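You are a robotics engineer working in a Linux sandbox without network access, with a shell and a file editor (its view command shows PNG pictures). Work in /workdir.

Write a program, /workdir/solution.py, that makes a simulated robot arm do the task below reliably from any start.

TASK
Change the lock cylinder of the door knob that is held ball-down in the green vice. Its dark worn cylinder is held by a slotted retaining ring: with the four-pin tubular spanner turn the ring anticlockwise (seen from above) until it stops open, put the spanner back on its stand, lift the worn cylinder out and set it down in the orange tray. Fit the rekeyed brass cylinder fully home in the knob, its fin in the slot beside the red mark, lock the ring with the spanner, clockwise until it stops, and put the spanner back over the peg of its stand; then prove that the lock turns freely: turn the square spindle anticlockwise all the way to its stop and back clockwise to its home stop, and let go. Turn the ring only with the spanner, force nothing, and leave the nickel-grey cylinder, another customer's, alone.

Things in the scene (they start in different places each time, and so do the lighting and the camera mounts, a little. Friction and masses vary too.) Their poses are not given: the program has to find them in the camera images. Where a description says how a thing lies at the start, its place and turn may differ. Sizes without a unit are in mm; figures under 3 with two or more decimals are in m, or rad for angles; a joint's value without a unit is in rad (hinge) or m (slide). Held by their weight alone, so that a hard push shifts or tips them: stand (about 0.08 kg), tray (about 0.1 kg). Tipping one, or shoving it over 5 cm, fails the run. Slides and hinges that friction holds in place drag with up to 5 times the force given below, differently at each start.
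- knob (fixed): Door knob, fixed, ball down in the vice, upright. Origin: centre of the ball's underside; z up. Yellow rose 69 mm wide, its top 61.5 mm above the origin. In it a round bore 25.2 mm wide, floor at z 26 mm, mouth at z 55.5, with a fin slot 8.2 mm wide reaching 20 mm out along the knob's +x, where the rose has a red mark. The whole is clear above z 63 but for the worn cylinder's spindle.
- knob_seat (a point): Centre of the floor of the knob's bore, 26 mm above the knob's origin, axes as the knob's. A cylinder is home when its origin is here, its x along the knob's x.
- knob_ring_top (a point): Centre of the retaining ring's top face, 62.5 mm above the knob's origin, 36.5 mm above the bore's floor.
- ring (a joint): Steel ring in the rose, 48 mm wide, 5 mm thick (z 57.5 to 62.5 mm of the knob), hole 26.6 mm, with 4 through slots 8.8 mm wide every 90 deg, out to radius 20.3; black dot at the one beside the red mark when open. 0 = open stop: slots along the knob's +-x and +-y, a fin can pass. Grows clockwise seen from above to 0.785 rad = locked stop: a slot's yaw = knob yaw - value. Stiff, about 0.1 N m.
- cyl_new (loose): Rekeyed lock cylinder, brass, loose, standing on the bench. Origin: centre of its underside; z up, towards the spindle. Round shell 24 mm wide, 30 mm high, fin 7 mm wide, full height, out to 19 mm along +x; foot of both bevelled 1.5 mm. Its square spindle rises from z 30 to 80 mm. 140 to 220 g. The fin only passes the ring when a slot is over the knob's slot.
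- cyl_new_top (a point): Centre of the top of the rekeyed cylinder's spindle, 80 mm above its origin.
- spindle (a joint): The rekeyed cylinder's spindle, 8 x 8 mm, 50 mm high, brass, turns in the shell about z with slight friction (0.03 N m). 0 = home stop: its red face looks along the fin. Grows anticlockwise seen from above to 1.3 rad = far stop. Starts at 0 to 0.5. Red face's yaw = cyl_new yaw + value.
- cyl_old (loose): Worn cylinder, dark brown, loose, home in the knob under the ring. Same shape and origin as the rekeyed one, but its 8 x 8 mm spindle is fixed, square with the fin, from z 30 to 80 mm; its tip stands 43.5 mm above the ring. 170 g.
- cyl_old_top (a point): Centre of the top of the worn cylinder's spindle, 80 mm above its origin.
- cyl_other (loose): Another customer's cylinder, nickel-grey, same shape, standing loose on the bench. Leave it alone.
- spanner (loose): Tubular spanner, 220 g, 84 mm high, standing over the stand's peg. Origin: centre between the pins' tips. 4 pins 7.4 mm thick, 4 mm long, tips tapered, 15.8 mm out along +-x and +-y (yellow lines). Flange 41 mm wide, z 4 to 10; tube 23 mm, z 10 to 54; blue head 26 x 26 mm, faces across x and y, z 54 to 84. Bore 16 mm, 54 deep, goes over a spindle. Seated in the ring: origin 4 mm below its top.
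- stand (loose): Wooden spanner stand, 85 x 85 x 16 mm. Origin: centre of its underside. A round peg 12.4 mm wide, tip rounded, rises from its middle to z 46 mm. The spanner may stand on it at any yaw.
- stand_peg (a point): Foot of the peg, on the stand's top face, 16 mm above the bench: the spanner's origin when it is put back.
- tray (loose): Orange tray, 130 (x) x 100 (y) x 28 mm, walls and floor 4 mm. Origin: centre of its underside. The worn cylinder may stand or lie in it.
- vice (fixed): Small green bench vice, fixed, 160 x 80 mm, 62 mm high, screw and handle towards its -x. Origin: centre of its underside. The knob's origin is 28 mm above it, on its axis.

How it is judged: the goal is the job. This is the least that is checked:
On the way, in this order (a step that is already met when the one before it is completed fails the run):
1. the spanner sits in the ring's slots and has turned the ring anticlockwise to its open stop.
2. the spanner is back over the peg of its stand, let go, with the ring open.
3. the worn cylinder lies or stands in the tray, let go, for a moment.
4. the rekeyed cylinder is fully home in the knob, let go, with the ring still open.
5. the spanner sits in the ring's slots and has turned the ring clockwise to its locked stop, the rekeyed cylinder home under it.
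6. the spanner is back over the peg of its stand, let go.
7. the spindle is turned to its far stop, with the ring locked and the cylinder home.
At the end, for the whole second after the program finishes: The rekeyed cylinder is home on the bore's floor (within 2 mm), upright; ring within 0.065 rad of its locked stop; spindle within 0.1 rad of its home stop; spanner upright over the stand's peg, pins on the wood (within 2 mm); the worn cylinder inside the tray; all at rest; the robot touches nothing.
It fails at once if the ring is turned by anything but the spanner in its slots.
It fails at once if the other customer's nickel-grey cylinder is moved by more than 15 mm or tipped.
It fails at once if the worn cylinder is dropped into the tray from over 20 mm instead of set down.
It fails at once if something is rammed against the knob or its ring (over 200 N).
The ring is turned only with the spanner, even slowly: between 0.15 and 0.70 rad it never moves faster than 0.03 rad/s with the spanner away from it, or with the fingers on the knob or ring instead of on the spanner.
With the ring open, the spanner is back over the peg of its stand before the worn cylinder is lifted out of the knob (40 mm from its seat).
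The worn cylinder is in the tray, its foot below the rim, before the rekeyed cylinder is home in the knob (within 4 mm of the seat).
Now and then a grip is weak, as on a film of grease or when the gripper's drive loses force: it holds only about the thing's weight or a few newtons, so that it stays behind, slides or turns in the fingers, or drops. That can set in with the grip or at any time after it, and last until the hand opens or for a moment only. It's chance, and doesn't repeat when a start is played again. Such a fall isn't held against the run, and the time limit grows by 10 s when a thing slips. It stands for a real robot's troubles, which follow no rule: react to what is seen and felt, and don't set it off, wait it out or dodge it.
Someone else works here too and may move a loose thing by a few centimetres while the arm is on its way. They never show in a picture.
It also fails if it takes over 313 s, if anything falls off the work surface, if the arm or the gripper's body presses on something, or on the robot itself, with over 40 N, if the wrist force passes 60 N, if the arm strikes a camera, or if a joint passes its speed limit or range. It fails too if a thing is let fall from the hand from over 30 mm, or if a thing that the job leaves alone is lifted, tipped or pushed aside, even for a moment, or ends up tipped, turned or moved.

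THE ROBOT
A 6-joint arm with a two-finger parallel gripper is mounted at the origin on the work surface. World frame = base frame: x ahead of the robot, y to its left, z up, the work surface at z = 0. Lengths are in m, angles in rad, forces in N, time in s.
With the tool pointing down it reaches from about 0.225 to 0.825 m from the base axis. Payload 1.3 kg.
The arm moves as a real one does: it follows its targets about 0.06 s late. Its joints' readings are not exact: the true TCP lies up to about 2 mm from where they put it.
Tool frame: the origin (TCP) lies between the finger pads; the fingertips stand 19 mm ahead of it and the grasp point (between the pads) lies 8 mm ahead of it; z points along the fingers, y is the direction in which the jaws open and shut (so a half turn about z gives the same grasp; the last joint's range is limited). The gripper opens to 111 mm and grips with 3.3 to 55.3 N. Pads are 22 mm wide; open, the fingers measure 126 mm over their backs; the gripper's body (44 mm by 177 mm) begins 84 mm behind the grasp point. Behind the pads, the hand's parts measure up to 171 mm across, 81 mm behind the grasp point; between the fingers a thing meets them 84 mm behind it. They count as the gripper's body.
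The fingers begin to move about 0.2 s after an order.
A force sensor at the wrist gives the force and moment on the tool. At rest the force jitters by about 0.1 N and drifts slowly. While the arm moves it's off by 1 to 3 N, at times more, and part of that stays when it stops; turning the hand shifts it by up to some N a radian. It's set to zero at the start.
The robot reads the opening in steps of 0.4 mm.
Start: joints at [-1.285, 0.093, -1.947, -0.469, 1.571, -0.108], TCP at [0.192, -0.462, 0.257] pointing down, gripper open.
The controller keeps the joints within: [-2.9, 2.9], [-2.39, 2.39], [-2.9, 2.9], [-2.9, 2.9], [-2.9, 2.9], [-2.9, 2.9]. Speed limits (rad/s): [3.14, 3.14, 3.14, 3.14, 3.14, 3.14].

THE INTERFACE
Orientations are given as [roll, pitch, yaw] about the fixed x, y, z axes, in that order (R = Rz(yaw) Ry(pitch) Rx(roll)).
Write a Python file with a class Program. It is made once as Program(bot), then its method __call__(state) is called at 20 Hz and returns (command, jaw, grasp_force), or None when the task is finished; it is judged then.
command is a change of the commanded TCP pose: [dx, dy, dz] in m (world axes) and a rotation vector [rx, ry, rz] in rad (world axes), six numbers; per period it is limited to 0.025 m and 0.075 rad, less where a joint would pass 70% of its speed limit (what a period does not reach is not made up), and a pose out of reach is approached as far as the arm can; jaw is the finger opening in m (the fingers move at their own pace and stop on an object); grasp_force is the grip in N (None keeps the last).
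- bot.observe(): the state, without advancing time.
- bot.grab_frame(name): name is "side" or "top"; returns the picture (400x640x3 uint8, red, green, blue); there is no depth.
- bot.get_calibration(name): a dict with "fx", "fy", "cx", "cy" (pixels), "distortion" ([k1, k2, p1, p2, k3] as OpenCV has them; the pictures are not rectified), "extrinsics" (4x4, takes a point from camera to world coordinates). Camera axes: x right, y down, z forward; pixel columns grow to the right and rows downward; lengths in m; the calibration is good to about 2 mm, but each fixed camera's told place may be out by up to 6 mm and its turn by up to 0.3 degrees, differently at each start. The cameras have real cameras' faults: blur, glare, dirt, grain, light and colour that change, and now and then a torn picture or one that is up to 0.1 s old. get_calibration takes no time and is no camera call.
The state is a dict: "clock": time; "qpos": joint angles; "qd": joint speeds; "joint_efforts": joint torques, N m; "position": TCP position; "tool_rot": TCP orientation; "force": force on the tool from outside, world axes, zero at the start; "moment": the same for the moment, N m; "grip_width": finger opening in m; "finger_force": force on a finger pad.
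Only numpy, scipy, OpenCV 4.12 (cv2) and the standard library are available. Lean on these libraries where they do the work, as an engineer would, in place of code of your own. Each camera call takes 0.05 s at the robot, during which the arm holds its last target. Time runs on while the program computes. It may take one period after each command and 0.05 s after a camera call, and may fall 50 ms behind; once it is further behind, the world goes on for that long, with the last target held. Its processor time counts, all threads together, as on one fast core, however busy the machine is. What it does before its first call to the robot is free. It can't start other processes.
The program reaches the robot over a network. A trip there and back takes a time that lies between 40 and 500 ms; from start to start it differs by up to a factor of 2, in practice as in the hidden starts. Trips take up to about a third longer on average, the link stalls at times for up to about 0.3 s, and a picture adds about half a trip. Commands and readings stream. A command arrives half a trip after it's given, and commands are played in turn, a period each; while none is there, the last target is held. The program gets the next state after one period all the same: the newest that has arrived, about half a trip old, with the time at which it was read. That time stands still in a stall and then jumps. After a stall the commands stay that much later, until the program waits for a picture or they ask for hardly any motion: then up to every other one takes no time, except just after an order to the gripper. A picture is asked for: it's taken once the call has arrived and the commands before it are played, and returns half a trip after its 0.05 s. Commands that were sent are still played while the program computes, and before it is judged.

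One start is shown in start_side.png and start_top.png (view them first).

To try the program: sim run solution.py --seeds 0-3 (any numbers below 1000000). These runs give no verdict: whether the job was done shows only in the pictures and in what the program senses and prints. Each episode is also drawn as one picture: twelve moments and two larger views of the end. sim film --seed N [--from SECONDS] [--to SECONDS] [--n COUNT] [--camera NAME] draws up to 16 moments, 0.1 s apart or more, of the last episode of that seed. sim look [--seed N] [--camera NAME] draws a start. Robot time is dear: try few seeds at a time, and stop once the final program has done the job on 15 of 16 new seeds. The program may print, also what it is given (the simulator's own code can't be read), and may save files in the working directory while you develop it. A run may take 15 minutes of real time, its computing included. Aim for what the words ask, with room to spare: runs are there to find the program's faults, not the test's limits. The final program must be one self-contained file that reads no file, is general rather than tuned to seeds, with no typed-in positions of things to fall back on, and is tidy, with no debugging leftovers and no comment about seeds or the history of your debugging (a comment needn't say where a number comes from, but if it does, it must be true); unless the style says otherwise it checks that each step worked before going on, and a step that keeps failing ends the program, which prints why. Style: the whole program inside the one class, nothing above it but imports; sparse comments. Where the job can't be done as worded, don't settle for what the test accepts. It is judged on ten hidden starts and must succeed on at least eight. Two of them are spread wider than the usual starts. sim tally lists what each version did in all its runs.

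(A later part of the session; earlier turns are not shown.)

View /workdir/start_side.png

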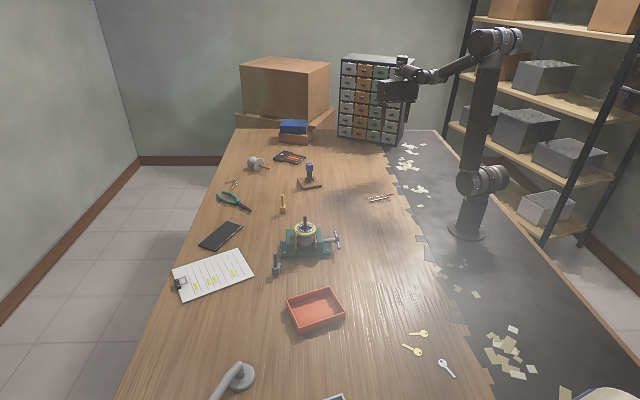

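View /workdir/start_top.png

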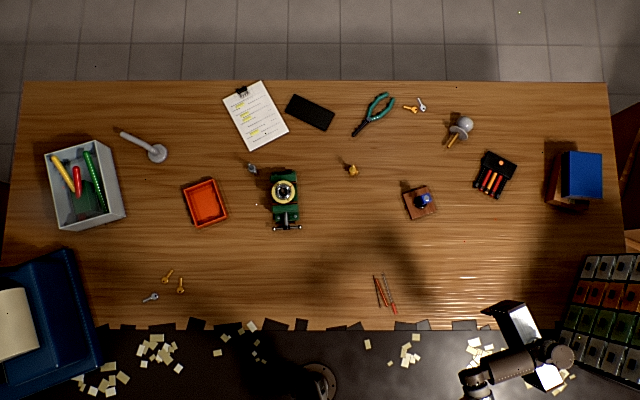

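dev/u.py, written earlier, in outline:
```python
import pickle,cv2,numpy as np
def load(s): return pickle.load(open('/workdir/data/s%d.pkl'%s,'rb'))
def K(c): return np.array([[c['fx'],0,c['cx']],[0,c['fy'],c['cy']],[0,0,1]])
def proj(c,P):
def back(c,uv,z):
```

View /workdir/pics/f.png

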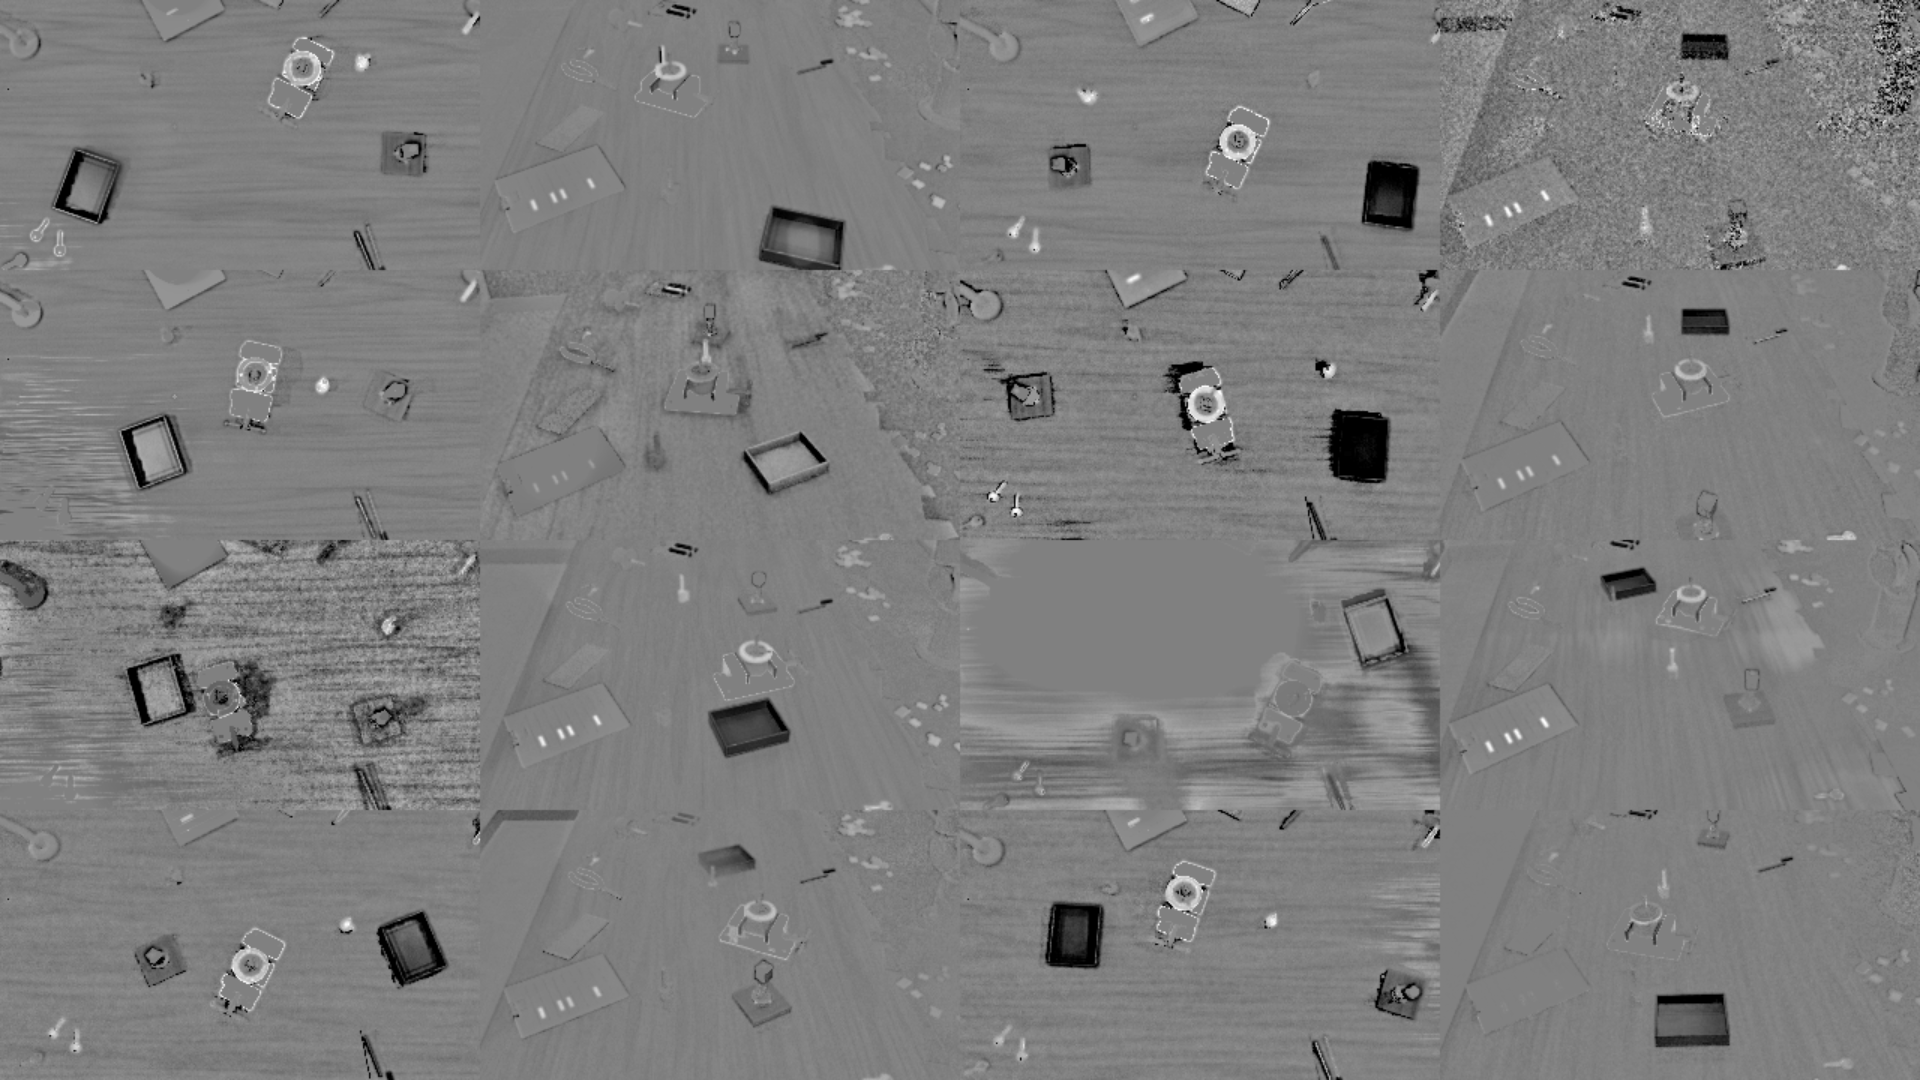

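```bash
cd /workdir; cat > dev/vis.py <<'E'
    # ---------------------------------------------------------------- vision

    @staticmethod
    def disc(radius, n=14):
        a = np.arange(n) * 2 * np.pi / n
        return radius * np.c_[np.cos(a), np.sin(a)]

    @staticmethod
    def rect(x0, x1, y0, y1):
        return np.array([[x0, y0], [x1, y0], [x1, y1], [x0, y1]], float)

    def build_models(self):
        disc, rect = self.disc, self.rect
        spindle = rect(-4, 4, -4, 4)
        walls = [(-65, 65, -50, -46), (-65, 65, 46, 50), (-65, -61, -46, 46), (61, 65, -46, 46)]
        # Upright prisms in mm: outline, bottom, top, material.
        prisms = {
            "knob": [(disc(34.5, 24), 84, 89.5, 0), (disc(24, 20), 89.5, 90.5, 1),
                     (disc(14), 90.5, 90.6, 2), (disc(4.6, 8), 90.6, 134, 2)],
            "cylinder": [(disc(12), 0, 30, 0), (rect(11, 19, -3.5, 3.5), 0, 30, 0), (spindle, 30, 80, 1)],
            "spanner": [(disc(20.5), 4, 10, 1), (disc(11.5, 10), 10, 54, 1), (rect(-13, 13, -13, 13), 54, 84, 0),
                        (disc(8.5, 10), 84, 84.5, 2)],
            "stand": [(rect(-42.5, 42.5, -42.5, 42.5), 0, 16, 0), (disc(6.2, 8), 16, 45, 1)],
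            "tray": [(rect(-64, 64, -49, 49), 0, 4, 1)] + [(rect(*w), 0, 28, 0) for w in walls],
        }
        models = {}
        for name, parts in prisms.items():
            faces, normals, layers, materials = [], [], [], []
            for outline, low, high, material in parts:
                if high - low > 2:
                    for a, b in zip(outline, np.roll(outline, -1, 0)):
                        faces.append(np.array([[*a, low], [*b, low], [*b, high], [*a, high]]))
                        normals.append(np.array([b[1] - a[1], a[0] - b[0], 0]) / np.linalg.norm(b - a))
                        layers.append(high)
                faces.append(np.c_[outline, np.full(len(outline), high)])
                normals.append(np.array([0.0, 0, 1]))
                layers.append(high + 0.01)
                materials += [material] * (len(faces) - len(materials))
            normals = np.array(normals)
            shading = np.zeros((len(faces), max(materials) + 1, 4))
            shading[np.arange(len(faces)), materials] = np.c_[np.ones(len(faces)), normals]
            models[name] = SimpleNamespace(
                points=np.vstack(faces) / 1000, ends=np.cumsum([0] + [len(f) for f in faces]).tolist(),
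                centres=np.array([f.mean(0) for f in faces]) / 1000, normals=normals,
                layers=np.array(layers), shading=shading.reshape(len(faces), -1))
        return models

    def make_camera(self, name):
        c = self.bot.get_calibration(name)
        pose = np.array(c["extrinsics"], float)
        return SimpleNamespace(name=name, told=pose, rot=pose[:3, :3], eye=pose[:3, 3], marks=[], image=None,
                               focal=np.array([c["fx"], c["fy"]]), centre=np.array([c["cx"], c["cy"]]),
                               distortion=np.array(c["distortion"], float))

    @staticmethod
    def project(cam, points):
        p = (np.asarray(points) - cam.eye) @ cam.rot
        x, y = p[..., 0] / p[..., 2], p[..., 1] / p[..., 2]
        k1, k2, p1, p2, k3 = cam.distortion
        r2 = x * x + y * y
        scale = 1 + r2 * (k1 + r2 * (k2 + r2 * k3)) + 2 * p1 * y + 2 * p2 * x
        return np.stack([x * scale + p2 * r2, y * scale + p1 * r2], -1) * cam.focal + cam.centre

    def sample(self, cam, image, points):
        uv = self.project(cam, points).astype(np.float32)
        return cv2.remap(image, uv, None, cv2.INTER_LINEAR, borderMode=cv2.BORDER_REPLICATE)

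    def photograph(self, count=1, cams=None):
        for cam in cams or self.cams:
            frames = np.array([self.bot.grab_frame(cam.name) for _ in range(count)])
            total = frames.sum(0, dtype=np.float32)
            cam.image = (total - frames.max(0) - frames.min(0)) / (count - 2) if count > 2 else total / count

    @staticmethod
    def tint(image, colour):
        """How much more of a colour each pixel has than its surroundings."""
        r, g, b = cv2.split(cv2.GaussianBlur(image, (0, 0), 0.7))
        total = r + g + b + 40
        excess = {"yellow": 2 * np.minimum(g, 2 * r - g) - r - b, "green": g - np.maximum(r, b - 10),
                  "blue": b - np.maximum(r, g), "orange": r + b - 2 * g + 0.3 * (r - b)}[colour] / total
        if colour in ("green", "blue"):
            return np.clip(excess, 0, 0.1)
        coarse = cv2.resize(np.clip(128 + 400 * excess, 0, 255).astype(np.uint8), None, fx=0.25, fy=0.25,
                            interpolation=cv2.INTER_AREA)
        around = cv2.resize(cv2.medianBlur(coarse, 25 if colour == "orange" else 15), r.shape[::-1])
        return np.clip(excess - (around.astype(np.float32) - 128) / 400, -0.02, 0.1)

    def candidates(self, name, z=0.0, near=None, reach=0.08, count=4):
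        """Places on the bench where the colours suit the thing, best first."""
        def ring(radius, height, n=8):
            return np.c_[self.disc(radius, n), np.full(n, height + z)]

        colour, inside, outside = {
            "knob": ("green", ring(0.055, 0.04, 12), ring(0.02, 0.09)),
            "cylinder": ("yellow", np.r_[ring(0.007, 0.02, 4), ring(0, 0.045, 1), ring(0, 0.07, 1)], ring(0.03, 0.02)),
            "spanner": ("blue", ring(0.011, 0.075), ring(0.04, 0.075)),
            "stand": ("orange", ring(0.03, 0.016), ring(0.075, 0.008)),
            "tray": ("orange", ring(0.052, 0.02, 12), ring(0.1, 0.014)),
        }[name]
        low, high = ((0.2, -0.6), (0.83, 0.6)) if near is None else (near[:2] - reach, near[:2] + reach)
        grid = np.moveaxis(np.mgrid[low[0]:high[0]:0.005, low[1]:high[1]:0.005], 0, 2)
        radius = np.linalg.norm(grid, axis=2)
        grid = np.dstack([grid, 0 * radius])
        maps = []
        for cam in self.cams:
            tint = self.tint(cam.image, colour)
            within, around = (np.mean([self.sample(cam, tint, grid + p) for p in ps], 0) for ps in (inside, outside))
            score = np.maximum(within - around, 0)
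            if name == "knob":
                tint = self.tint(cam.image, "yellow")
                rose = np.mean([self.sample(cam, tint, grid + p) for p in ring(0.029, 0.0895, 12)], 0)
                score = np.sqrt(score * (np.maximum(rose, 0) + 0.003))
            maps.append(score * ((radius > 0.25) & (radius < 0.83)))
        spread = [ndimage.maximum_filter(m, 5) for m in maps]
        score = sum(maps) + 3 * np.sqrt(spread[0] * spread[1])
        peaks = (score == ndimage.maximum_filter(score, 7)) & (score > 0.005)
        order = np.argsort(-score[peaks])[:count]
        return [xy for xy, s in zip(grid[peaks][order, :2], score[peaks][order]) if s > 0.2 * score.max()]

    def draw(self, cam, model, position, rot, corner, size, zoom):
        """Picture of face numbers, counted from 1."""
        uv = self.project(cam, model.points @ rot.T + position)
        uv = np.round((((uv - corner) + 0.5) * zoom - 0.5) * 16).astype(np.int32)
        rays = (cam.eye - position) @ rot - model.centres
        order = np.lexsort((-np.linalg.norm(rays, axis=1), model.layers * np.sign(rays[0, 2])))
        canvas = np.zeros((size[1] * zoom, size[0] * zoom), np.uint8)
        for i in order[(rays * model.normals).sum(1)[order] > 0].tolist():
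            cv2.fillConvexPoly(canvas, uv[model.ends[i]:model.ends[i + 1]], i + 1, cv2.LINE_8, 4)
        return canvas

    @staticmethod
    def spin(yaw):
        c, s = np.cos(yaw), np.sin(yaw)
        return np.array([[c, -s, 0], [s, c, 0], [0, 0, 1]])

    def matcher(self, cam, name, xy, z):
        """Function of x, y and yaw: the share of the patch around xy that the shaded model explains."""
        model = self.models[name]
        zoom = 2 if name in ("tray", "stand") else 4
        origin = np.r_[xy, z]
        turns = [self.spin(a) for a in np.arange(12) * np.pi / 6]
        uv = self.project(cam, np.vstack([model.points @ r.T for r in turns]) + origin)
        corner = np.floor(uv.min(0)).astype(int) - 6
        size = np.ceil(uv.max(0)).astype(int) + 7 - corner
        patch = cv2.getRectSubPix(cam.image, tuple(size.tolist()), tuple(corner + (size - 1) / 2))
        area = np.max([self.draw(cam, model, origin, r, corner, size, 1) for r in turns], 0)
        area = ndimage.binary_dilation(area, iterations=3)
        free = np.ones_like(area)
        if name != "knob" and self.knob is not None and z < 0.05:
            knob = np.r_[self.knob[:2], 0]
            if np.linalg.norm(knob - cam.eye) < np.linalg.norm(origin - cam.eye):
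                free = ~ndimage.binary_dilation(self.draw(cam, self.models["knob"], knob, np.eye(3), corner, size, 1))
        known = (~area & free).astype(np.float32) + 1e-6
        sigma = 0.14 * size.min()
        ground = cv2.GaussianBlur(patch * known[..., None], (0, 0), sigma)
        ground /= cv2.GaussianBlur(known, (0, 0), sigma)[..., None]
        used = np.flatnonzero(area & free)
        mean = ground.mean((0, 1))
        patch, ground = ((a - mean).reshape(-1, 3)[used].astype(float) for a in (patch, ground))
        faces = len(model.layers) + 1
        cells = np.kron(np.arange(size.prod()).reshape(size[::-1]), np.ones((zoom, zoom), int)).ravel() * faces
        ridge = np.diag(np.tile([0.01, 1, 1, 1], model.shading.shape[1] // 4))
        grain = 4.0 * (len(used) + 1) * np.eye(3)
        bare = np.linalg.det((patch - ground).T @ (patch - ground) + grain)

        def match(pose):
            canvas = self.draw(cam, model, np.array([pose[0], pose[1], z]), self.spin(pose[2]), corner, size, zoom)
            cover = np.bincount(cells + canvas.ravel(), minlength=size.prod() * faces).reshape(-1, faces)
            basis = cover[used, 1:] @ model.shading / zoom ** 2
            rest = patch - (1 - basis[:, ::4].sum(1, keepdims=True)) * ground
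            rest -= basis @ np.linalg.solve(basis.T @ basis + ridge, basis.T @ rest)
            return np.log(bare / np.linalg.det(rest.T @ rest + grain))

        return match

    @staticmethod
    def climb(match, start, evaluations):
        steps = np.array([0.003, 0.003, 0.2])
        best = optimize.minimize(lambda v: -match(start + v * steps), np.zeros(3), method="Nelder-Mead", options={
            "initial_simplex": np.r_[np.zeros((1, 3)), np.eye(3)] - 0.25, "maxfev": evaluations,
            "xatol": 0.05, "fatol": 0.003})
        return start + best.x * steps, -best.fun

    def fit(self, cam, name, xy, z):
        """Best pose near xy in one camera, and how well each yaw matches there."""
        period = self.SYMMETRY[name]
        yaws = np.arange(0, period, period / 24 if period > 4 else period / 12)
        match = self.matcher(cam, name, xy, z)
        pose = max((np.r_[xy, a] for a in yaws[::3]), key=match)
        depth = 0.006 if cam.name == "side" else 0.003
        pose = max((pose + (0.004 * i, depth * j, 0) for i in (-1, 0, 1) for j in range(-2, 3)), key=match)
        pose, _ = self.climb(match, pose, 25)
        match = self.matcher(cam, name, pose[:2], z)
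        pose = max((np.r_[pose[:2], a] for a in yaws), key=match)
        pose, quality = self.climb(match, pose, 50)
        return SimpleNamespace(cam=cam, pose=pose, quality=quality, match=match)
E
cat > dev/tv.py <<'E'
from u import *
import time,sys
src='''import cv2,numpy as np
from types import SimpleNamespace
from scipy import ndimage,optimize
class P:
    SYMMETRY={"knob":0.1,"cylinder":2*np.pi,"spanner":np.pi/2,"stand":np.pi/2,"tray":np.pi}
'''+open('/workdir/dev/vis.py').read()
exec(src)
class Bot:
    def __init__(s,d): s.d=d;s.i=0
    def get_calibration(s,n): return s.d['cal'][n]
    def grab_frame(s,n): s.i+=1; return s.d[n][s.i%len(s.d[n])]
def mk(s):
    p=P();p.bot=Bot(load(s));p.cams=[p.make_camera(n) for n in('top','side')];p.models=p.build_models();p.knob=None;p.photograph(3);return p
np.set_printoptions(precision=3,suppress=True,linewidth=200)
if __name__=='__main__':
  pol=[]
  for s in range(16):
    p=mk(s);l=lab(s);print('seed',s)
    for k,n,z in((0,'knob',0),(1,'cylinder',0),(2,'spanner',.016),(3,'tray',0)):
        t=time.process_time();C=p.candidates(n,z);t1=time.process_time()-t
        for i,c in enumerate(C):
            t=time.process_time();F=[p.fit(cam,n,c,z) for cam in p.cams]
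            print('  ',n,i,'*' if np.linalg.norm(c-l[k][:2])<.025 else ' ',c,*['%s q%.2f'%(f.pose,f.quality) for f in F],'t %.2f %.2f'%(t1,time.process_time()-t))
            if n=='knob' and i==0:
                p.knob=F[1].pose;row=[]
                for f in F:
                    r,a=np.mgrid[.010:.038:.0005,0:2*np.pi:np.pi/180]
                    row.append(p.sample(f.cam,f.cam.image,np.dstack([f.pose[0]+r*np.cos(a),f.pose[1]+r*np.sin(a),0*a+.0895])))
                pol.append(np.hstack(row))
  cv2.imwrite('/workdir/pics/pol.png',cv2.resize(np.vstack(pol)[:,:,::-1],None,fx=2,fy=1.3))
E
OMP_NUM_THREADS=1 python3 dev/tv.py
```

View /workdir/pics/pol.png

```text
seed 0
   knob 0 * [ 0.645 -0.075] [ 0.645 -0.078 -0.073] q3.90 [ 0.639 -0.068  0.079] q2.98 t 0.11 0.09
   knob 1   [ 0.545 -0.03 ] [ 0.564 -0.043  0.079] q1.55 [ 0.543  0.    -0.585] q1.67 t 0.11 0.09
   cylinder 0 * [ 0.665 -0.21 ] [ 0.67  -0.207  0.347] q3.30 [ 0.665 -0.198  0.599] q3.32 t 0.06 0.07
   cylinder 1   [ 0.645 -0.055] [ 0.636 -0.04   1.857] q0.77 [ 0.642 -0.049  3.984] q1.23 t 0.06 0.07
   cylinder 2   [ 0.625 -0.105] [ 0.624 -0.097  1.681] q1.22 [ 0.628 -0.092  3.839] q1.47 t 0.06 0.07
   cylinder 3   [ 0.665 -0.11 ] [ 0.662 -0.106  3.509] q2.05 [ 0.669 -0.131  6.025] q1.16 t 0.06 0.07
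   spanner 0 * [ 0.475 -0.28 ] [ 0.479 -0.289  0.054] q6.40 [ 0.476 -0.283  0.095] q5.93 t 0.05 0.08
   tray 0 * [0.41  0.365] [0.42  0.359 2.838] q2.23 [0.41  0.364 2.814] q3.74 t 0.07 0.16
   tray 1   [ 0.58 -0.56] [ 0.595 -0.562  0.499] q0.33 [ 0.618 -0.555  1.57 ] q0.97 t 0.07 0.12
   tray 2   [ 0.6  -0.53] [ 0.607 -0.528  2.694] q0.38 [ 0.629 -0.556  1.091] q1.61 t 0.07 0.12
   tray 3   [ 0.645 -0.515] [ 0.635 -0.524  1.098] q0.34 [ 0.64  -0.527  2.65 ] q1.06 t 0.07 0.11
seed 1
   knob 0 * [ 0.595 -0.055] [ 0.591 -0.048 -0.035] q3.28 [ 0.596 -0.053  0.252] q3.82 t 0.11 0.10
   knob 1   [ 0.68  -0.025] [ 0.676 -0.007  0.107] q2.60 [ 0.693 -0.037  0.183] q2.27 t 0.11 0.10
   knob 2   [ 0.515 -0.005] [ 0.51  -0.     0.022] q1.94 [ 0.518 -0.014  0.103] q0.89 t 0.11 0.09
   knob 3   [0.67  0.025] [0.67  0.008 0.294] q2.63 [0.665 0.004 0.369] q0.48 t 0.11 0.10
   cylinder 0   [ 0.575 -0.06 ] [ 0.578 -0.056  2.225] q1.01 [ 0.562 -0.043  0.528] q1.34 t 0.06 0.08
   cylinder 1   [ 0.595 -0.08 ] [ 0.582 -0.092  4.172] q1.28 [ 0.603 -0.09   3.268] q1.91 t 0.06 0.09
   cylinder 2   [ 0.645 -0.065] [ 0.659 -0.052  1.544] q2.43 [ 0.633 -0.069  3.595] q1.13 t 0.06 0.09
   cylinder 3 * [ 0.695 -0.13 ] [ 0.699 -0.125  2.309] q3.35 [ 0.703 -0.131  2.466] q2.74 t 0.06 0.10
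   spanner 0 * [0.54  0.305] [0.539 0.305 0.441] q5.86 [0.544 0.297 0.394] q6.36 t 0.07 0.12
   tray 0 * [ 0.55  -0.255] [ 0.55  -0.25  -0.048] q3.07 [ 0.554 -0.257 -0.037] q3.78 t 0.09 0.13
   tray 1   [0.535 0.31 ] [0.54  0.305 1.305] q0.95 [0.548 0.303 1.351] q0.89 t 0.09 0.18
   tray 2   [ 0.59  -0.565] [ 0.621 -0.564  1.282] q0.66 [ 0.631 -0.57   2.219] q1.23 t 0.09 0.14
   tray 3   [ 0.61  -0.525] [ 0.639 -0.569  2.691] q1.04 [ 0.631 -0.569  1.1  ] q1.61 t 0.09 0.14
seed 2
   knob 0 * [ 0.53 -0.07] [ 0.526 -0.079  0.181] q4.13 [ 0.528 -0.067 -0.016] q3.32 t 0.12 0.09
   knob 1   [ 0.435 -0.045] [ 0.437 -0.054  0.155] q1.49 [ 0.444 -0.001 -1.694] q2.05 t 0.12 0.11
   knob 2   [0.465 0.015] [ 0.486  0.015 -0.24 ] q2.11 [ 0.456  0.004 -0.002] q1.31 t 0.12 0.12
   knob 3   [ 0.62 -0.12] [ 0.616 -0.116  0.165] q2.36 [ 0.608 -0.152  0.132] q1.47 t 0.12 0.08
   cylinder 0 * [0.535 0.24 ] [0.53  0.236 5.945] q1.53 [0.532 0.242 3.852] q3.22 t 0.05 0.07
   cylinder 1   [ 0.515 -0.055] [ 0.525 -0.059  3.631] q1.14 [ 0.514 -0.036  6.088] q1.50 t 0.05 0.07
   cylinder 2   [ 0.56 -0.1 ] [ 0.556 -0.104  4.015] q1.42 [ 0.569 -0.118  5.808] q1.77 t 0.05 0.07
   cylinder 3   [ 0.515 -0.105] [ 0.504 -0.097  1.467] q0.85 [ 0.528 -0.112 -0.173] q2.08 t 0.05 0.07
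   spanner 0 * [ 0.58  -0.235] [ 0.581 -0.242  1.043] q5.22 [ 0.583 -0.232  1.024] q5.22 t 0.05 0.07
   tray 0 * [0.525 0.345] [0.523 0.336 0.139] q2.63 [0.526 0.345 0.131] q4.34 t 0.06 0.15
   tray 1   [ 0.62  -0.535] [ 0.626 -0.54   1.071] q0.31 [ 0.641 -0.554  2.26 ] q1.44 t 0.06 0.10
   tray 2   [ 0.6   -0.525] [ 0.61  -0.527  1.508] q0.25 [ 0.601 -0.497  2.011] q1.22 t 0.06 0.11
   tray 3   [ 0.595 -0.55 ] [ 0.598 -0.554  2.888] q0.35 [ 0.592 -0.496  1.31 ] q1.44 t 0.06 0.10
seed 3
   knob 0 * [ 0.575 -0.035] [ 0.576 -0.036  0.062] q3.87 [ 0.575 -0.036 -0.004] q3.47 t 0.09 0.08
   knob 1   [0.49 0.02] [ 0.501  0.029 -0.104] q2.20 [ 0.497  0.034 -0.095] q0.97 t 0.09 0.08
   knob 2   [ 0.67  -0.035] [ 0.672 -0.029  0.02 ] q2.40 [0.667 0.004 0.525] q1.93 t 0.09 0.08
   cylinder 0   [ 0.555 -0.04 ] [ 0.562 -0.027  4.352] q0.90 [ 0.547 -0.018  5.796] q1.79 t 0.05 0.06
   cylinder 1   [ 0.61 -0.05] [ 0.616 -0.064  4.729] q1.52 [ 0.607 -0.043  5.391] q1.24 t 0.05 0.06
   cylinder 2 * [ 0.625 -0.215] [ 0.624 -0.218  1.053] q2.50 [ 0.624 -0.221  1.215] q3.16 t 0.05 0.06
   cylinder 3   [ 0.605 -0.01 ] [ 0.606 -0.014  1.634] q1.71 [ 0.6   -0.01   3.881] q2.12 t 0.05 0.05
   spanner 0 * [0.55  0.325] [0.551 0.324 0.359] q5.95 [0.549 0.327 0.289] q5.43 t 0.04 0.07
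   tray 0 * [ 0.57 -0.38] [ 0.571 -0.377  0.445] q3.82 [ 0.57  -0.379  0.459] q4.01 t 0.05 0.09
   tray 1   [ 0.595 -0.575] [ 0.645 -0.587  2.649] q1.10 [ 0.612 -0.545  1.988] q1.36 t 0.05 0.10
   tray 2   [0.555 0.325] [0.538 0.317 1.421] q0.88 [0.541 0.332 1.331] q0.99 t 0.05 0.15
   tray 3   [ 0.245 -0.17 ] [ 0.225 -0.204  2.912] q1.51 [ 0.245 -0.175  0.442] q1.52 t 0.05 0.13
seed 4
   knob 0 * [ 0.5   -0.005] [ 0.496 -0.009  0.059] q3.75 [ 0.503 -0.001 -0.043] q2.84 t 0.11 0.09
   knob 1   [0.41  0.035] [0.413 0.027 0.036] q1.04 [ 0.419  0.063 -0.074] q1.96 t 0.11 0.09
   knob 2   [ 0.585 -0.02 ] [ 0.595 -0.038  0.257] q2.02 [0.594 0.012 0.004] q1.55 t 0.11 0.10
   knob 3   [0.59 0.02] [ 0.584  0.025 -0.046] q0.66 [ 0.6    0.028 -0.74 ] q1.49 t 0.11 0.10
   cylinder 0 * [0.6   0.315] [0.597 0.316 5.277] q2.94 [0.602 0.325 0.795] q2.19 t 0.07 0.12
   cylinder 1   [0.48 0.01] [0.484 0.016 1.577] q0.99 [0.486 0.033 3.795] q1.15 t 0.07 0.11
   cylinder 2   [0.32 0.47] [0.32  0.463 3.145] q1.03 [0.315 0.47  4.693] q0.73 t 0.07 0.12
   cylinder 3   [ 0.525 -0.03 ] [ 0.502 -0.038  3.169] q1.87 [ 0.53  -0.028  5.337] q1.01 t 0.07 0.10
   spanner 0 * [0.45 0.35] [0.447 0.349 0.069] q5.77 [0.452 0.354 0.052] q5.20 t 0.07 0.09
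   tray 0 * [ 0.41 -0.33] [ 0.395 -0.329  3.003] q4.42 [ 0.405 -0.323 -0.136] q3.99 t 0.08 0.15
   tray 1   [0.445 0.36 ] [0.454 0.348 0.058] q1.07 [0.463 0.363 1.626] q0.91 t 0.08 0.17
   tray 2   [ 0.605 -0.535] [ 0.612 -0.548  1.02 ] q0.80 [ 0.634 -0.559  1.   ] q1.18 t 0.08 0.12
   tray 3   [ 0.595 -0.56 ] [ 0.606 -0.551  2.645] q0.88 [ 0.633 -0.559  1.018] q1.18 t 0.08 0.11
seed 5
   knob 0 * [0.56 0.02] [ 0.562  0.02  -0.024] q3.64 [0.564 0.025 0.198] q2.35 t 0.12 0.11
   knob 1   [ 0.56 -0.03] [ 0.567 -0.048 -0.262] q1.81 [ 0.552 -0.023 -0.322] q1.27 t 0.12 0.11
   knob 2   [0.645 0.005] [ 0.655 -0.     0.104] q2.61 [ 0.653  0.041 -0.488] q2.07 t 0.12 0.11
   knob 3   [0.665 0.03 ] [0.658 0.01  0.646] q2.79 [0.627 0.048 0.464] q0.96 t 0.12 0.10
   cylinder 0 * [ 0.55 -0.12] [ 0.545 -0.119  6.15 ] q3.25 [ 0.549 -0.118  1.568] q3.31 t 0.06 0.09
   cylinder 1   [ 0.615 -0.55 ] [ 0.625 -0.561 -0.025] q1.20 [ 0.628 -0.567  6.2  ] q0.60 t 0.06 0.07
   cylinder 2   [ 0.59  -0.005] [ 0.585 -0.008  3.776] q1.39 [ 0.592 -0.015  0.865] q1.57 t 0.06 0.06
   cylinder 3   [0.54 0.02] [0.547 0.018 1.766] q1.15 [0.538 0.017 3.851] q1.36 t 0.06 0.06
   spanner 0 * [ 0.52 -0.25] [ 0.526 -0.262  1.364] q5.91 [ 0.53  -0.26   1.456] q6.16 t 0.05 0.07
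   tray 0 * [0.425 0.245] [0.416 0.233 0.36 ] q2.32 [0.414 0.238 0.343] q4.28 t 0.07 0.14
   tray 1   [ 0.615 -0.53 ] [ 0.622 -0.543  1.103] q0.39 [ 0.61  -0.532 -0.055] q0.68 t 0.07 0.10
   tray 2   [0.44 0.15] [0.451 0.128 1.918] q1.54 [0.457 0.139 0.388] q1.34 t 0.07 0.13
   tray 3   [ 0.53  -0.255] [ 0.527 -0.27   2.681] q0.91 [ 0.528 -0.261  1.425] q0.99 t 0.07 0.11
seed 6
   knob 0 * [0.48  0.075] [0.476 0.07  0.052] q3.74 [ 0.478  0.076 -0.012] q3.60 t 0.11 0.09
   knob 1   [0.57 0.03] [ 0.578  0.048 -0.175] q0.59 [0.532 0.039 1.454] q1.00 t 0.11 0.09
   knob 2   [0.575 0.065] [0.579 0.054 0.234] q0.54 [ 0.571  0.093 -0.82 ] q2.32 t 0.11 0.09
   knob 3   [0.575 0.09 ] [0.558 0.111 1.127] q1.71 [ 0.572  0.099 -0.013] q1.81 t 0.11 0.09
   cylinder 0 * [0.54 0.15] [0.538 0.146 5.777] q2.56 [0.542 0.15  5.738] q3.17 t 0.06 0.08
   cylinder 1   [0.515 0.075] [0.523 0.061 4.294] q0.70 [0.524 0.059 5.276] q1.43 t 0.06 0.06
   cylinder 2   [0.455 0.09 ] [0.456 0.093 4.328] q0.81 [0.452 0.103 0.258] q1.89 t 0.06 0.06
   cylinder 3   [0.305 0.45 ] [0.313 0.459 5.658] q1.09 [ 0.298  0.447 -0.026] q0.67 t 0.06 0.08
   spanner 0 * [ 0.405 -0.155] [ 0.404 -0.162  0.294] q5.20 [ 0.404 -0.157  0.253] q5.38 t 0.05 0.07
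   tray 0 * [0.54  0.345] [0.539 0.34  0.292] q3.56 [0.541 0.343 0.279] q3.16 t 0.07 0.15
   tray 1   [ 0.59  -0.555] [ 0.597 -0.566  3.003] q0.72 [ 0.629 -0.573  2.239] q1.04 t 0.07 0.11
   tray 2   [ 0.615 -0.53 ] [ 0.595 -0.55   2.73 ] q0.65 [ 0.63  -0.548  2.634] q1.12 t 0.07 0.10
   tray 3   [ 0.555 -0.59 ] [ 0.569 -0.595  2.634] q0.44 [ 0.568 -0.603  0.991] q0.58 t 0.07 0.11
seed 7
   knob 0 * [0.63 0.06] [0.628 0.056 0.181] q3.44 [0.632 0.06  0.239] q3.25 t 0.13 0.09
   knob 1   [0.595 0.015] [0.615 0.033 0.189] q1.10 [0.577 0.03  0.028] q1.40 t 0.13 0.09
   knob 2   [0.545 0.095] [0.546 0.07  0.314] q1.54 [ 0.545  0.112 -0.151] q1.55 t 0.13 0.09
   knob 3   [0.71 0.06] [ 0.723  0.072 -0.23 ] q2.96 [ 0.717  0.093 -0.876] q1.76 t 0.13 0.09
   cylinder 0 * [ 0.57  -0.135] [ 0.566 -0.133  0.182] q2.74 [ 0.569 -0.132  0.282] q2.93 t 0.06 0.07
   cylinder 1   [0.62  0.075] [0.625 0.075 1.244] q1.17 [0.614 0.09  0.327] q1.68 t 0.06 0.07
   cylinder 2   [0.62  0.045] [0.616 0.045 2.067] q1.01 [0.607 0.043 3.737] q1.59 t 0.06 0.07
   cylinder 3   [0.31 0.46] [0.307 0.455 5.652] q1.14 [0.309 0.473 4.551] q0.90 t 0.06 0.08
   spanner 0 * [0.465 0.385] [0.462 0.386 1.45 ] q5.88 [0.465 0.39  1.426] q6.34 t 0.06 0.09
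   tray 0 * [ 0.56  -0.315] [ 0.554 -0.319  0.043] q4.06 [ 0.561 -0.318  0.055] q3.58 t 0.07 0.12
   tray 1   [0.455 0.395] [0.45  0.385 0.559] q1.26 [0.456 0.392 2.072] q1.47 t 0.07 0.15
   tray 2   [ 0.605 -0.555] [ 0.629 -0.58   1.167] q0.62 [ 0.639 -0.567  1.088] q1.15 t 0.07 0.11
   tray 3   [ 0.605 -0.515] [ 0.613 -0.525  1.327] q0.28 [ 0.558 -0.485  1.534] q1.01 t 0.07 0.10
seed 8
   knob 0 * [0.505 0.025] [0.507 0.028 0.021] q4.21 [0.505 0.023 0.079] q4.05 t 0.12 0.09
   knob 1   [0.6  0.01] [ 0.616  0.014 -0.069] q2.25 [0.596 0.014 0.228] q1.17 t 0.12 0.09
   knob 2   [0.595 0.04 ] [0.626 0.05  0.153] q1.99 [ 0.604  0.071 -0.09 ] q2.14 t 0.12 0.10
   cylinder 0 * [ 0.59 -0.23] [ 0.591 -0.227  5.807] q1.53 [ 0.587 -0.236  5.553] q3.12 t 0.07 0.12
   cylinder 1   [0.325 0.46 ] [0.329 0.462 2.966] q0.68 [0.325 0.471 1.825] q0.56 t 0.07 0.11
   cylinder 2   [0.49  0.015] [0.493 0.013 2.267] q0.90 [0.47  0.021 3.82 ] q1.64 t 0.07 0.12
   cylinder 3   [0.285 0.42 ] [0.285 0.427 3.891] q0.59 [0.277 0.413 4.104] q0.93 t 0.07 0.08
   spanner 0 * [0.525 0.405] [0.523 0.4   1.031] q6.02 [0.518 0.396 1.089] q6.60 t 0.06 0.11
   tray 0 * [ 0.425 -0.3  ] [ 0.434 -0.3   -0.082] q3.46 [ 0.429 -0.31  -0.092] q4.61 t 0.08 0.13
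   tray 1   [ 0.595 -0.575] [ 0.644 -0.581  2.63 ] q1.03 [ 0.626 -0.587  1.061] q1.57 t 0.08 0.14
   tray 2   [ 0.62 -0.54] [ 0.644 -0.581  2.643] q1.24 [ 0.648 -0.565  2.622] q1.09 t 0.08 0.13
   tray 3   [0.52  0.395] [0.524 0.407 1.723] q0.62 [0.53  0.413 1.771] q0.68 t 0.08 0.19
seed 9
   knob 0 * [0.47 0.11] [ 0.474  0.094 -0.022] q3.35 [0.473 0.107 0.249] q3.57 t 0.14 0.12
   knob 1   [0.565 0.14 ] [ 0.562  0.141 -0.222] q2.39 [0.574 0.125 0.081] q1.35 t 0.14 0.12
   knob 2   [0.465 0.16 ] [0.472 0.159 0.126] q1.27 [ 0.473  0.167 -0.121] q1.21 t 0.14 0.12
   knob 3   [0.395 0.16 ] [0.412 0.147 0.014] q2.24 [ 0.417  0.144 -0.178] q0.69 t 0.14 0.11
   cylinder 0 * [ 0.63 -0.26] [ 0.631 -0.263  3.376] q1.58 [ 0.628 -0.245  2.86 ] q3.31 t 0.07 0.09
   cylinder 1   [0.475 0.055] [0.469 0.06  2.49 ] q1.09 [0.472 0.073 3.045] q1.37 t 0.07 0.08
   cylinder 2   [0.44  0.095] [0.424 0.107 2.92 ] q1.39 [0.439 0.11  3.853] q1.82 t 0.07 0.09
   cylinder 3   [ 0.62 -0.21] [ 0.626 -0.231  3.74 ] q0.51 [ 0.625 -0.247  0.862] q3.04 t 0.07 0.09
   spanner 0 * [ 0.425 -0.215] [ 0.427 -0.228  0.786] q5.08 [ 0.428 -0.211  1.01 ] q5.38 t 0.06 0.09
   tray 0 * [0.51 0.24] [0.502 0.235 0.274] q2.01 [0.499 0.247 0.298] q4.25 t 0.08 0.17
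   tray 1   [ 0.585 -0.555] [ 0.592 -0.551  2.311] q0.29 [ 0.582 -0.572  0.827] q0.51 t 0.08 0.13
   tray 2   [ 0.61 -0.56] [ 0.651 -0.58   2.658] q1.15 [ 0.621 -0.556  2.671] q0.80 t 0.08 0.13
   tray 3   [0.485 0.305] [0.53  0.24  0.304] q0.53 [0.498 0.248 0.284] q4.53 t 0.08 0.18
seed 10
   knob 0 * [ 0.595 -0.045] [ 0.592 -0.048 -0.066] q3.39 [ 0.594 -0.036  0.19 ] q3.29 t 0.13 0.10
   knob 1   [0.5  0.01] [0.458 0.017 0.375] q1.12 [ 0.506  0.028 -0.182] q1.64 t 0.13 0.10
   knob 2   [ 0.5  -0.01] [ 0.522 -0.024 -0.421] q1.44 [ 0.505  0.026 -0.816] q1.90 t 0.13 0.11
   cylinder 0 * [ 0.55 -0.28] [ 0.548 -0.284  0.548] q3.42 [ 0.549 -0.273  0.481] q4.09 t 0.06 0.09
   cylinder 1   [ 0.585 -0.03 ] [ 0.581 -0.035  4.127] q0.95 [ 0.584 -0.034  4.061] q1.11 t 0.06 0.10
   cylinder 2   [ 0.63  -0.055] [ 0.63  -0.063  4.267] q1.62 [ 0.637 -0.066  3.835] q1.41 t 0.06 0.09
   cylinder 3   [ 0.575 -0.07 ] [ 0.573 -0.067  1.915] q0.91 [ 0.58  -0.076 -0.169] q1.93 t 0.06 0.09
   spanner 0 * [0.54 0.36] [0.542 0.36  0.445] q5.56 [0.541 0.368 0.463] q5.98 t 0.06 0.09
   tray 0 * [ 0.41 -0.27] [ 0.414 -0.283  0.415] q2.10 [ 0.407 -0.263  0.434] q4.65 t 0.07 0.14
   tray 1   [ 0.6  -0.56] [ 0.608 -0.564  2.744] q0.63 [ 0.631 -0.554  1.06 ] q1.58 t 0.07 0.13
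   tray 2   [ 0.6   -0.535] [ 0.601 -0.528  2.681] q0.52 [ 0.631 -0.555  1.046] q1.60 t 0.07 0.12
   tray 3   [ 0.38  -0.205] [ 0.433 -0.275  0.447] q0.35 [ 0.407 -0.263  0.429] q4.67 t 0.07 0.12
seed 11
   knob 0 * [ 0.47 -0.11] [ 0.456 -0.117  0.04 ] q3.47 [ 0.469 -0.119  0.121] q4.16 t 0.12 0.12
   knob 1   [ 0.515 -0.205] [ 0.514 -0.207  0.208] q1.16 [ 0.491 -0.176  0.347] q0.75 t 0.12 0.08
   knob 2   [ 0.395 -0.045] [ 0.399 -0.056 -0.003] q0.22 [ 0.387 -0.04   0.175] q1.34 t 0.12 0.11
   knob 3   [ 0.555 -0.1  ] [ 0.564 -0.136  0.878] q2.23 [ 0.552 -0.097 -0.029] q0.98 t 0.12 0.11
   cylinder 0   [ 0.52  -0.085] [ 0.526 -0.092  5.305] q1.08 [ 0.535 -0.104  5.838] q1.40 t 0.05 0.06
   cylinder 1   [ 0.495 -0.205] [ 0.512 -0.192  0.94 ] q1.15 [ 0.505 -0.2    3.598] q1.08 t 0.05 0.09
   cylinder 2   [ 0.405 -0.135] [ 0.414 -0.127  3.169] q1.21 [ 0.412 -0.163  0.177] q1.64 t 0.05 0.09
   cylinder 3   [ 0.49 -0.07] [ 0.483 -0.077  5.383] q1.11 [ 0.484 -0.103  3.403] q1.28 t 0.05 0.10
   spanner 0 * [0.39 0.21] [ 0.378  0.208 -0.026] q6.04 [0.39  0.205 1.414] q5.64 t 0.06 0.10
   tray 0 * [ 0.6 -0.3] [ 0.614 -0.302  0.285] q1.13 [ 0.623 -0.308  0.278] q3.10 t 0.08 0.13
   tray 1 * [ 0.63  -0.295] [ 0.622 -0.3    0.293] q1.49 [ 0.623 -0.308  0.306] q3.11 t 0.08 0.13
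   tray 2   [ 0.595 -0.575] [ 0.643 -0.579  2.591] q1.99 [ 0.636 -0.577  1.   ] q1.72 t 0.08 0.12
   tray 3   [ 0.615 -0.535] [ 0.642 -0.579  2.612] q2.02 [ 0.634 -0.522  2.547] q0.94 t 0.08 0.13
seed 12
   knob 0 * [0.615 0.085] [ 0.612  0.084 -0.008] q3.83 [ 0.616  0.082 -0.025] q2.63 t 0.13 0.11
   knob 1   [0.605 0.135] [0.614 0.142 0.216] q1.97 [0.622 0.141 0.063] q1.07 t 0.13 0.10
   knob 2   [0.605 0.03 ] [ 0.603  0.027 -0.135] q-0.14 [0.623 0.015 0.014] q0.71 t 0.13 0.10
   knob 3   [0.53 0.13] [0.522 0.106 0.096] q1.68 [ 0.531  0.132 -0.154] q0.92 t 0.13 0.11
   cylinder 0 * [ 0.57 -0.1 ] [ 0.567 -0.096  5.759] q2.88 [ 0.572 -0.101  5.569] q3.00 t 0.06 0.08
   cylinder 1   [0.595 0.095] [0.599 0.094 4.26 ] q0.84 [0.593 0.1   2.738] q0.80 t 0.06 0.09
   cylinder 2   [0.63 0.06] [0.63  0.046 5.461] q1.80 [0.649 0.048 0.858] q1.94 t 0.06 0.06
   cylinder 3   [0.655 0.085] [0.675 0.097 5.793] q2.01 [0.667 0.057 6.162] q1.37 t 0.06 0.06
   spanner 0 * [ 0.415 -0.365] [ 0.415 -0.369  0.652] q5.42 [ 0.42  -0.377  1.11 ] q5.42 t 0.05 0.08
   tray 0 * [0.53  0.315] [ 0.536  0.318 -0.056] q3.53 [ 0.535  0.314 -0.033] q3.28 t 0.08 0.18
   tray 1   [ 0.6  -0.57] [ 0.645 -0.575  2.667] q1.62 [ 0.639 -0.576  1.06 ] q1.75 t 0.08 0.14
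   tray 2   [ 0.6   -0.525] [ 0.605 -0.527  2.642] q0.34 [ 0.641 -0.575  1.117] q1.70 t 0.08 0.13
   tray 3   [ 0.575 -0.555] [ 0.588 -0.564  0.414] q0.21 [ 0.612 -0.6    1.462] q0.96 t 0.08 0.13
seed 13
   knob 0 * [ 0.605 -0.055] [ 0.609 -0.057 -0.002] q4.31 [ 0.603 -0.06  -0.038] q3.06 t 0.13 0.11
   knob 1   [ 0.51 -0.04] [ 0.531 -0.041 -0.196] q1.50 [ 0.519 -0.004 -1.694] q2.18 t 0.13 0.11
   knob 2   [ 0.69  -0.025] [ 0.706 -0.028  0.049] q1.66 [ 0.695 -0.011 -0.083] q1.44 t 0.13 0.11
   cylinder 0   [ 0.585 -0.065] [ 0.593 -0.063  1.73 ] q1.06 [ 0.581 -0.032  0.314] q1.40 t 0.05 0.09
   cylinder 1   [ 0.635 -0.085] [ 0.639 -0.086  4.679] q0.91 [ 0.635 -0.079  4.494] q1.36 t 0.05 0.08
   cylinder 2 * [0.6   0.135] [0.602 0.134 4.807] q1.43 [0.602 0.128 3.027] q3.68 t 0.05 0.09
   cylinder 3   [0.32 0.47] [0.317 0.462 5.734] q0.97 [0.323 0.475 6.13 ] q0.57 t 0.05 0.10
   spanner 0 * [ 0.49  -0.285] [ 0.498 -0.292  0.295] q5.92 [ 0.492 -0.298  0.185] q6.03 t 0.05 0.09
   tray 0 * [0.475 0.17 ] [ 0.486  0.169 -0.091] q3.23 [ 0.478  0.165 -0.096] q4.56 t 0.07 0.16
   tray 1   [ 0.595 -0.565] [ 0.626 -0.574  1.157] q0.59 [ 0.628 -0.572  1.073] q1.64 t 0.07 0.14
   tray 2   [ 0.605 -0.52 ] [ 0.632 -0.521  1.088] q0.38 [ 0.641 -0.564  2.55 ] q1.17 t 0.07 0.14
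   tray 3   [ 0.505 -0.29 ] [ 0.504 -0.293 -0.019] q0.61 [ 0.505 -0.298  1.617] q1.23 t 0.07 0.14
seed 14
   knob 0 * [0.61  0.115] [ 0.607  0.115 -0.011] q3.11 [0.613 0.112 0.165] q3.68 t 0.14 0.12
   knob 1   [0.715 0.17 ] [0.737 0.194 0.268] q2.44 [0.706 0.165 0.158] q1.87 t 0.14 0.13
   knob 2   [0.505 0.075] [ 0.52   0.082 -0.237] q1.85 [0.502 0.097 0.06 ] q0.84 t 0.14 0.12
   knob 3   [0.565 0.03 ] [ 0.565  0.023 -0.006] q2.07 [ 0.576  0.057 -0.462] q2.23 t 0.14 0.12
   cylinder 0 * [ 0.555 -0.155] [ 0.55  -0.148  5.205] q2.94 [ 0.555 -0.154  4.963] q3.88 t 0.06 0.08
   cylinder 1   [0.315 0.475] [0.309 0.476 3.892] q1.28 [0.312 0.469 3.69 ] q0.81 t 0.06 0.09
   cylinder 2   [0.29  0.425] [0.284 0.427 3.799] q0.99 [0.284 0.419 3.892] q1.03 t 0.06 0.09
   cylinder 3   [0.59 0.11] [0.595 0.111 4.747] q1.04 [0.579 0.083 4.272] q1.58 t 0.06 0.08
   spanner 0 * [0.52 0.22] [0.519 0.22  0.044] q6.13 [ 0.525  0.215 -0.005] q5.39 t 0.06 0.11
   tray 0 * [ 0.445 -0.22 ] [ 0.44  -0.225  0.019] q3.38 [ 0.447 -0.231  0.009] q3.62 t 0.07 0.14
   tray 1   [ 0.62  -0.535] [ 0.642 -0.574  2.656] q1.27 [ 0.658 -0.568  1.003] q1.30 t 0.07 0.13
   tray 2   [ 0.6  -0.57] [ 0.642 -0.574  2.648] q1.09 [ 0.65  -0.587  2.787] q1.16 t 0.07 0.14
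   tray 3   [ 0.255 -0.155] [ 0.229 -0.167  2.798] q1.52 [ 0.253 -0.163  0.602] q2.04 t 0.07 0.15
seed 15
   knob 0 * [0.455 0.055] [0.453 0.051 0.063] q4.02 [0.451 0.056 0.133] q3.71 t 0.14 0.11
   knob 1   [0.37 0.11] [0.382 0.085 0.788] q1.37 [0.375 0.122 0.355] q1.60 t 0.14 0.12
   knob 2   [0.545 0.015] [ 0.549  0.008 -0.02 ] q2.29 [0.513 0.047 0.579] q2.34 t 0.14 0.12
   knob 3   [0.375 0.01 ] [0.373 0.006 0.053] q2.00 [ 0.4    0.033 -0.232] q2.11 t 0.14 0.12
   cylinder 0   [0.43  0.065] [0.432 0.052 1.595] q0.63 [0.437 0.089 0.009] q1.61 t 0.07 0.09
   cylinder 1   [0.49  0.055] [0.488 0.044 4.525] q1.21 [0.498 0.033 5.691] q1.17 t 0.07 0.09
   cylinder 2 * [ 0.55 -0.15] [ 0.549 -0.146  4.238] q2.52 [ 0.546 -0.144  4.517] q1.52 t 0.07 0.09
   cylinder 3   [0.385 0.04 ] [0.392 0.016 0.724] q1.27 [0.392 0.012 3.914] q1.64 t 0.07 0.09
   spanner 0 * [0.47 0.25] [0.469 0.247 0.766] q6.13 [0.467 0.25  0.838] q6.04 t 0.06 0.11
   tray 0 * [ 0.505 -0.29 ] [ 0.501 -0.287  0.389] q2.93 [ 0.5   -0.285  0.388] q2.51 t 0.08 0.14
   tray 1   [ 0.475 -0.225] [ 0.45  -0.203  0.407] q0.89 [ 0.473 -0.237  0.385] q0.70 t 0.08 0.13
   tray 2   [0.47  0.245] [0.462 0.253 1.98 ] q0.92 [0.472 0.269 2.496] q1.09 t 0.08 0.15
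   tray 3   [ 0.235 -0.165] [ 0.227 -0.194 -0.034] q1.80 [ 0.236 -0.193  1.88 ] q1.73 t 0.08 0.14
[ WARN:0@27.996] global loadsave.cpp:1063 imwrite_ Unsupported depth image for selected encoder is fallbacked to CV_8U.
```

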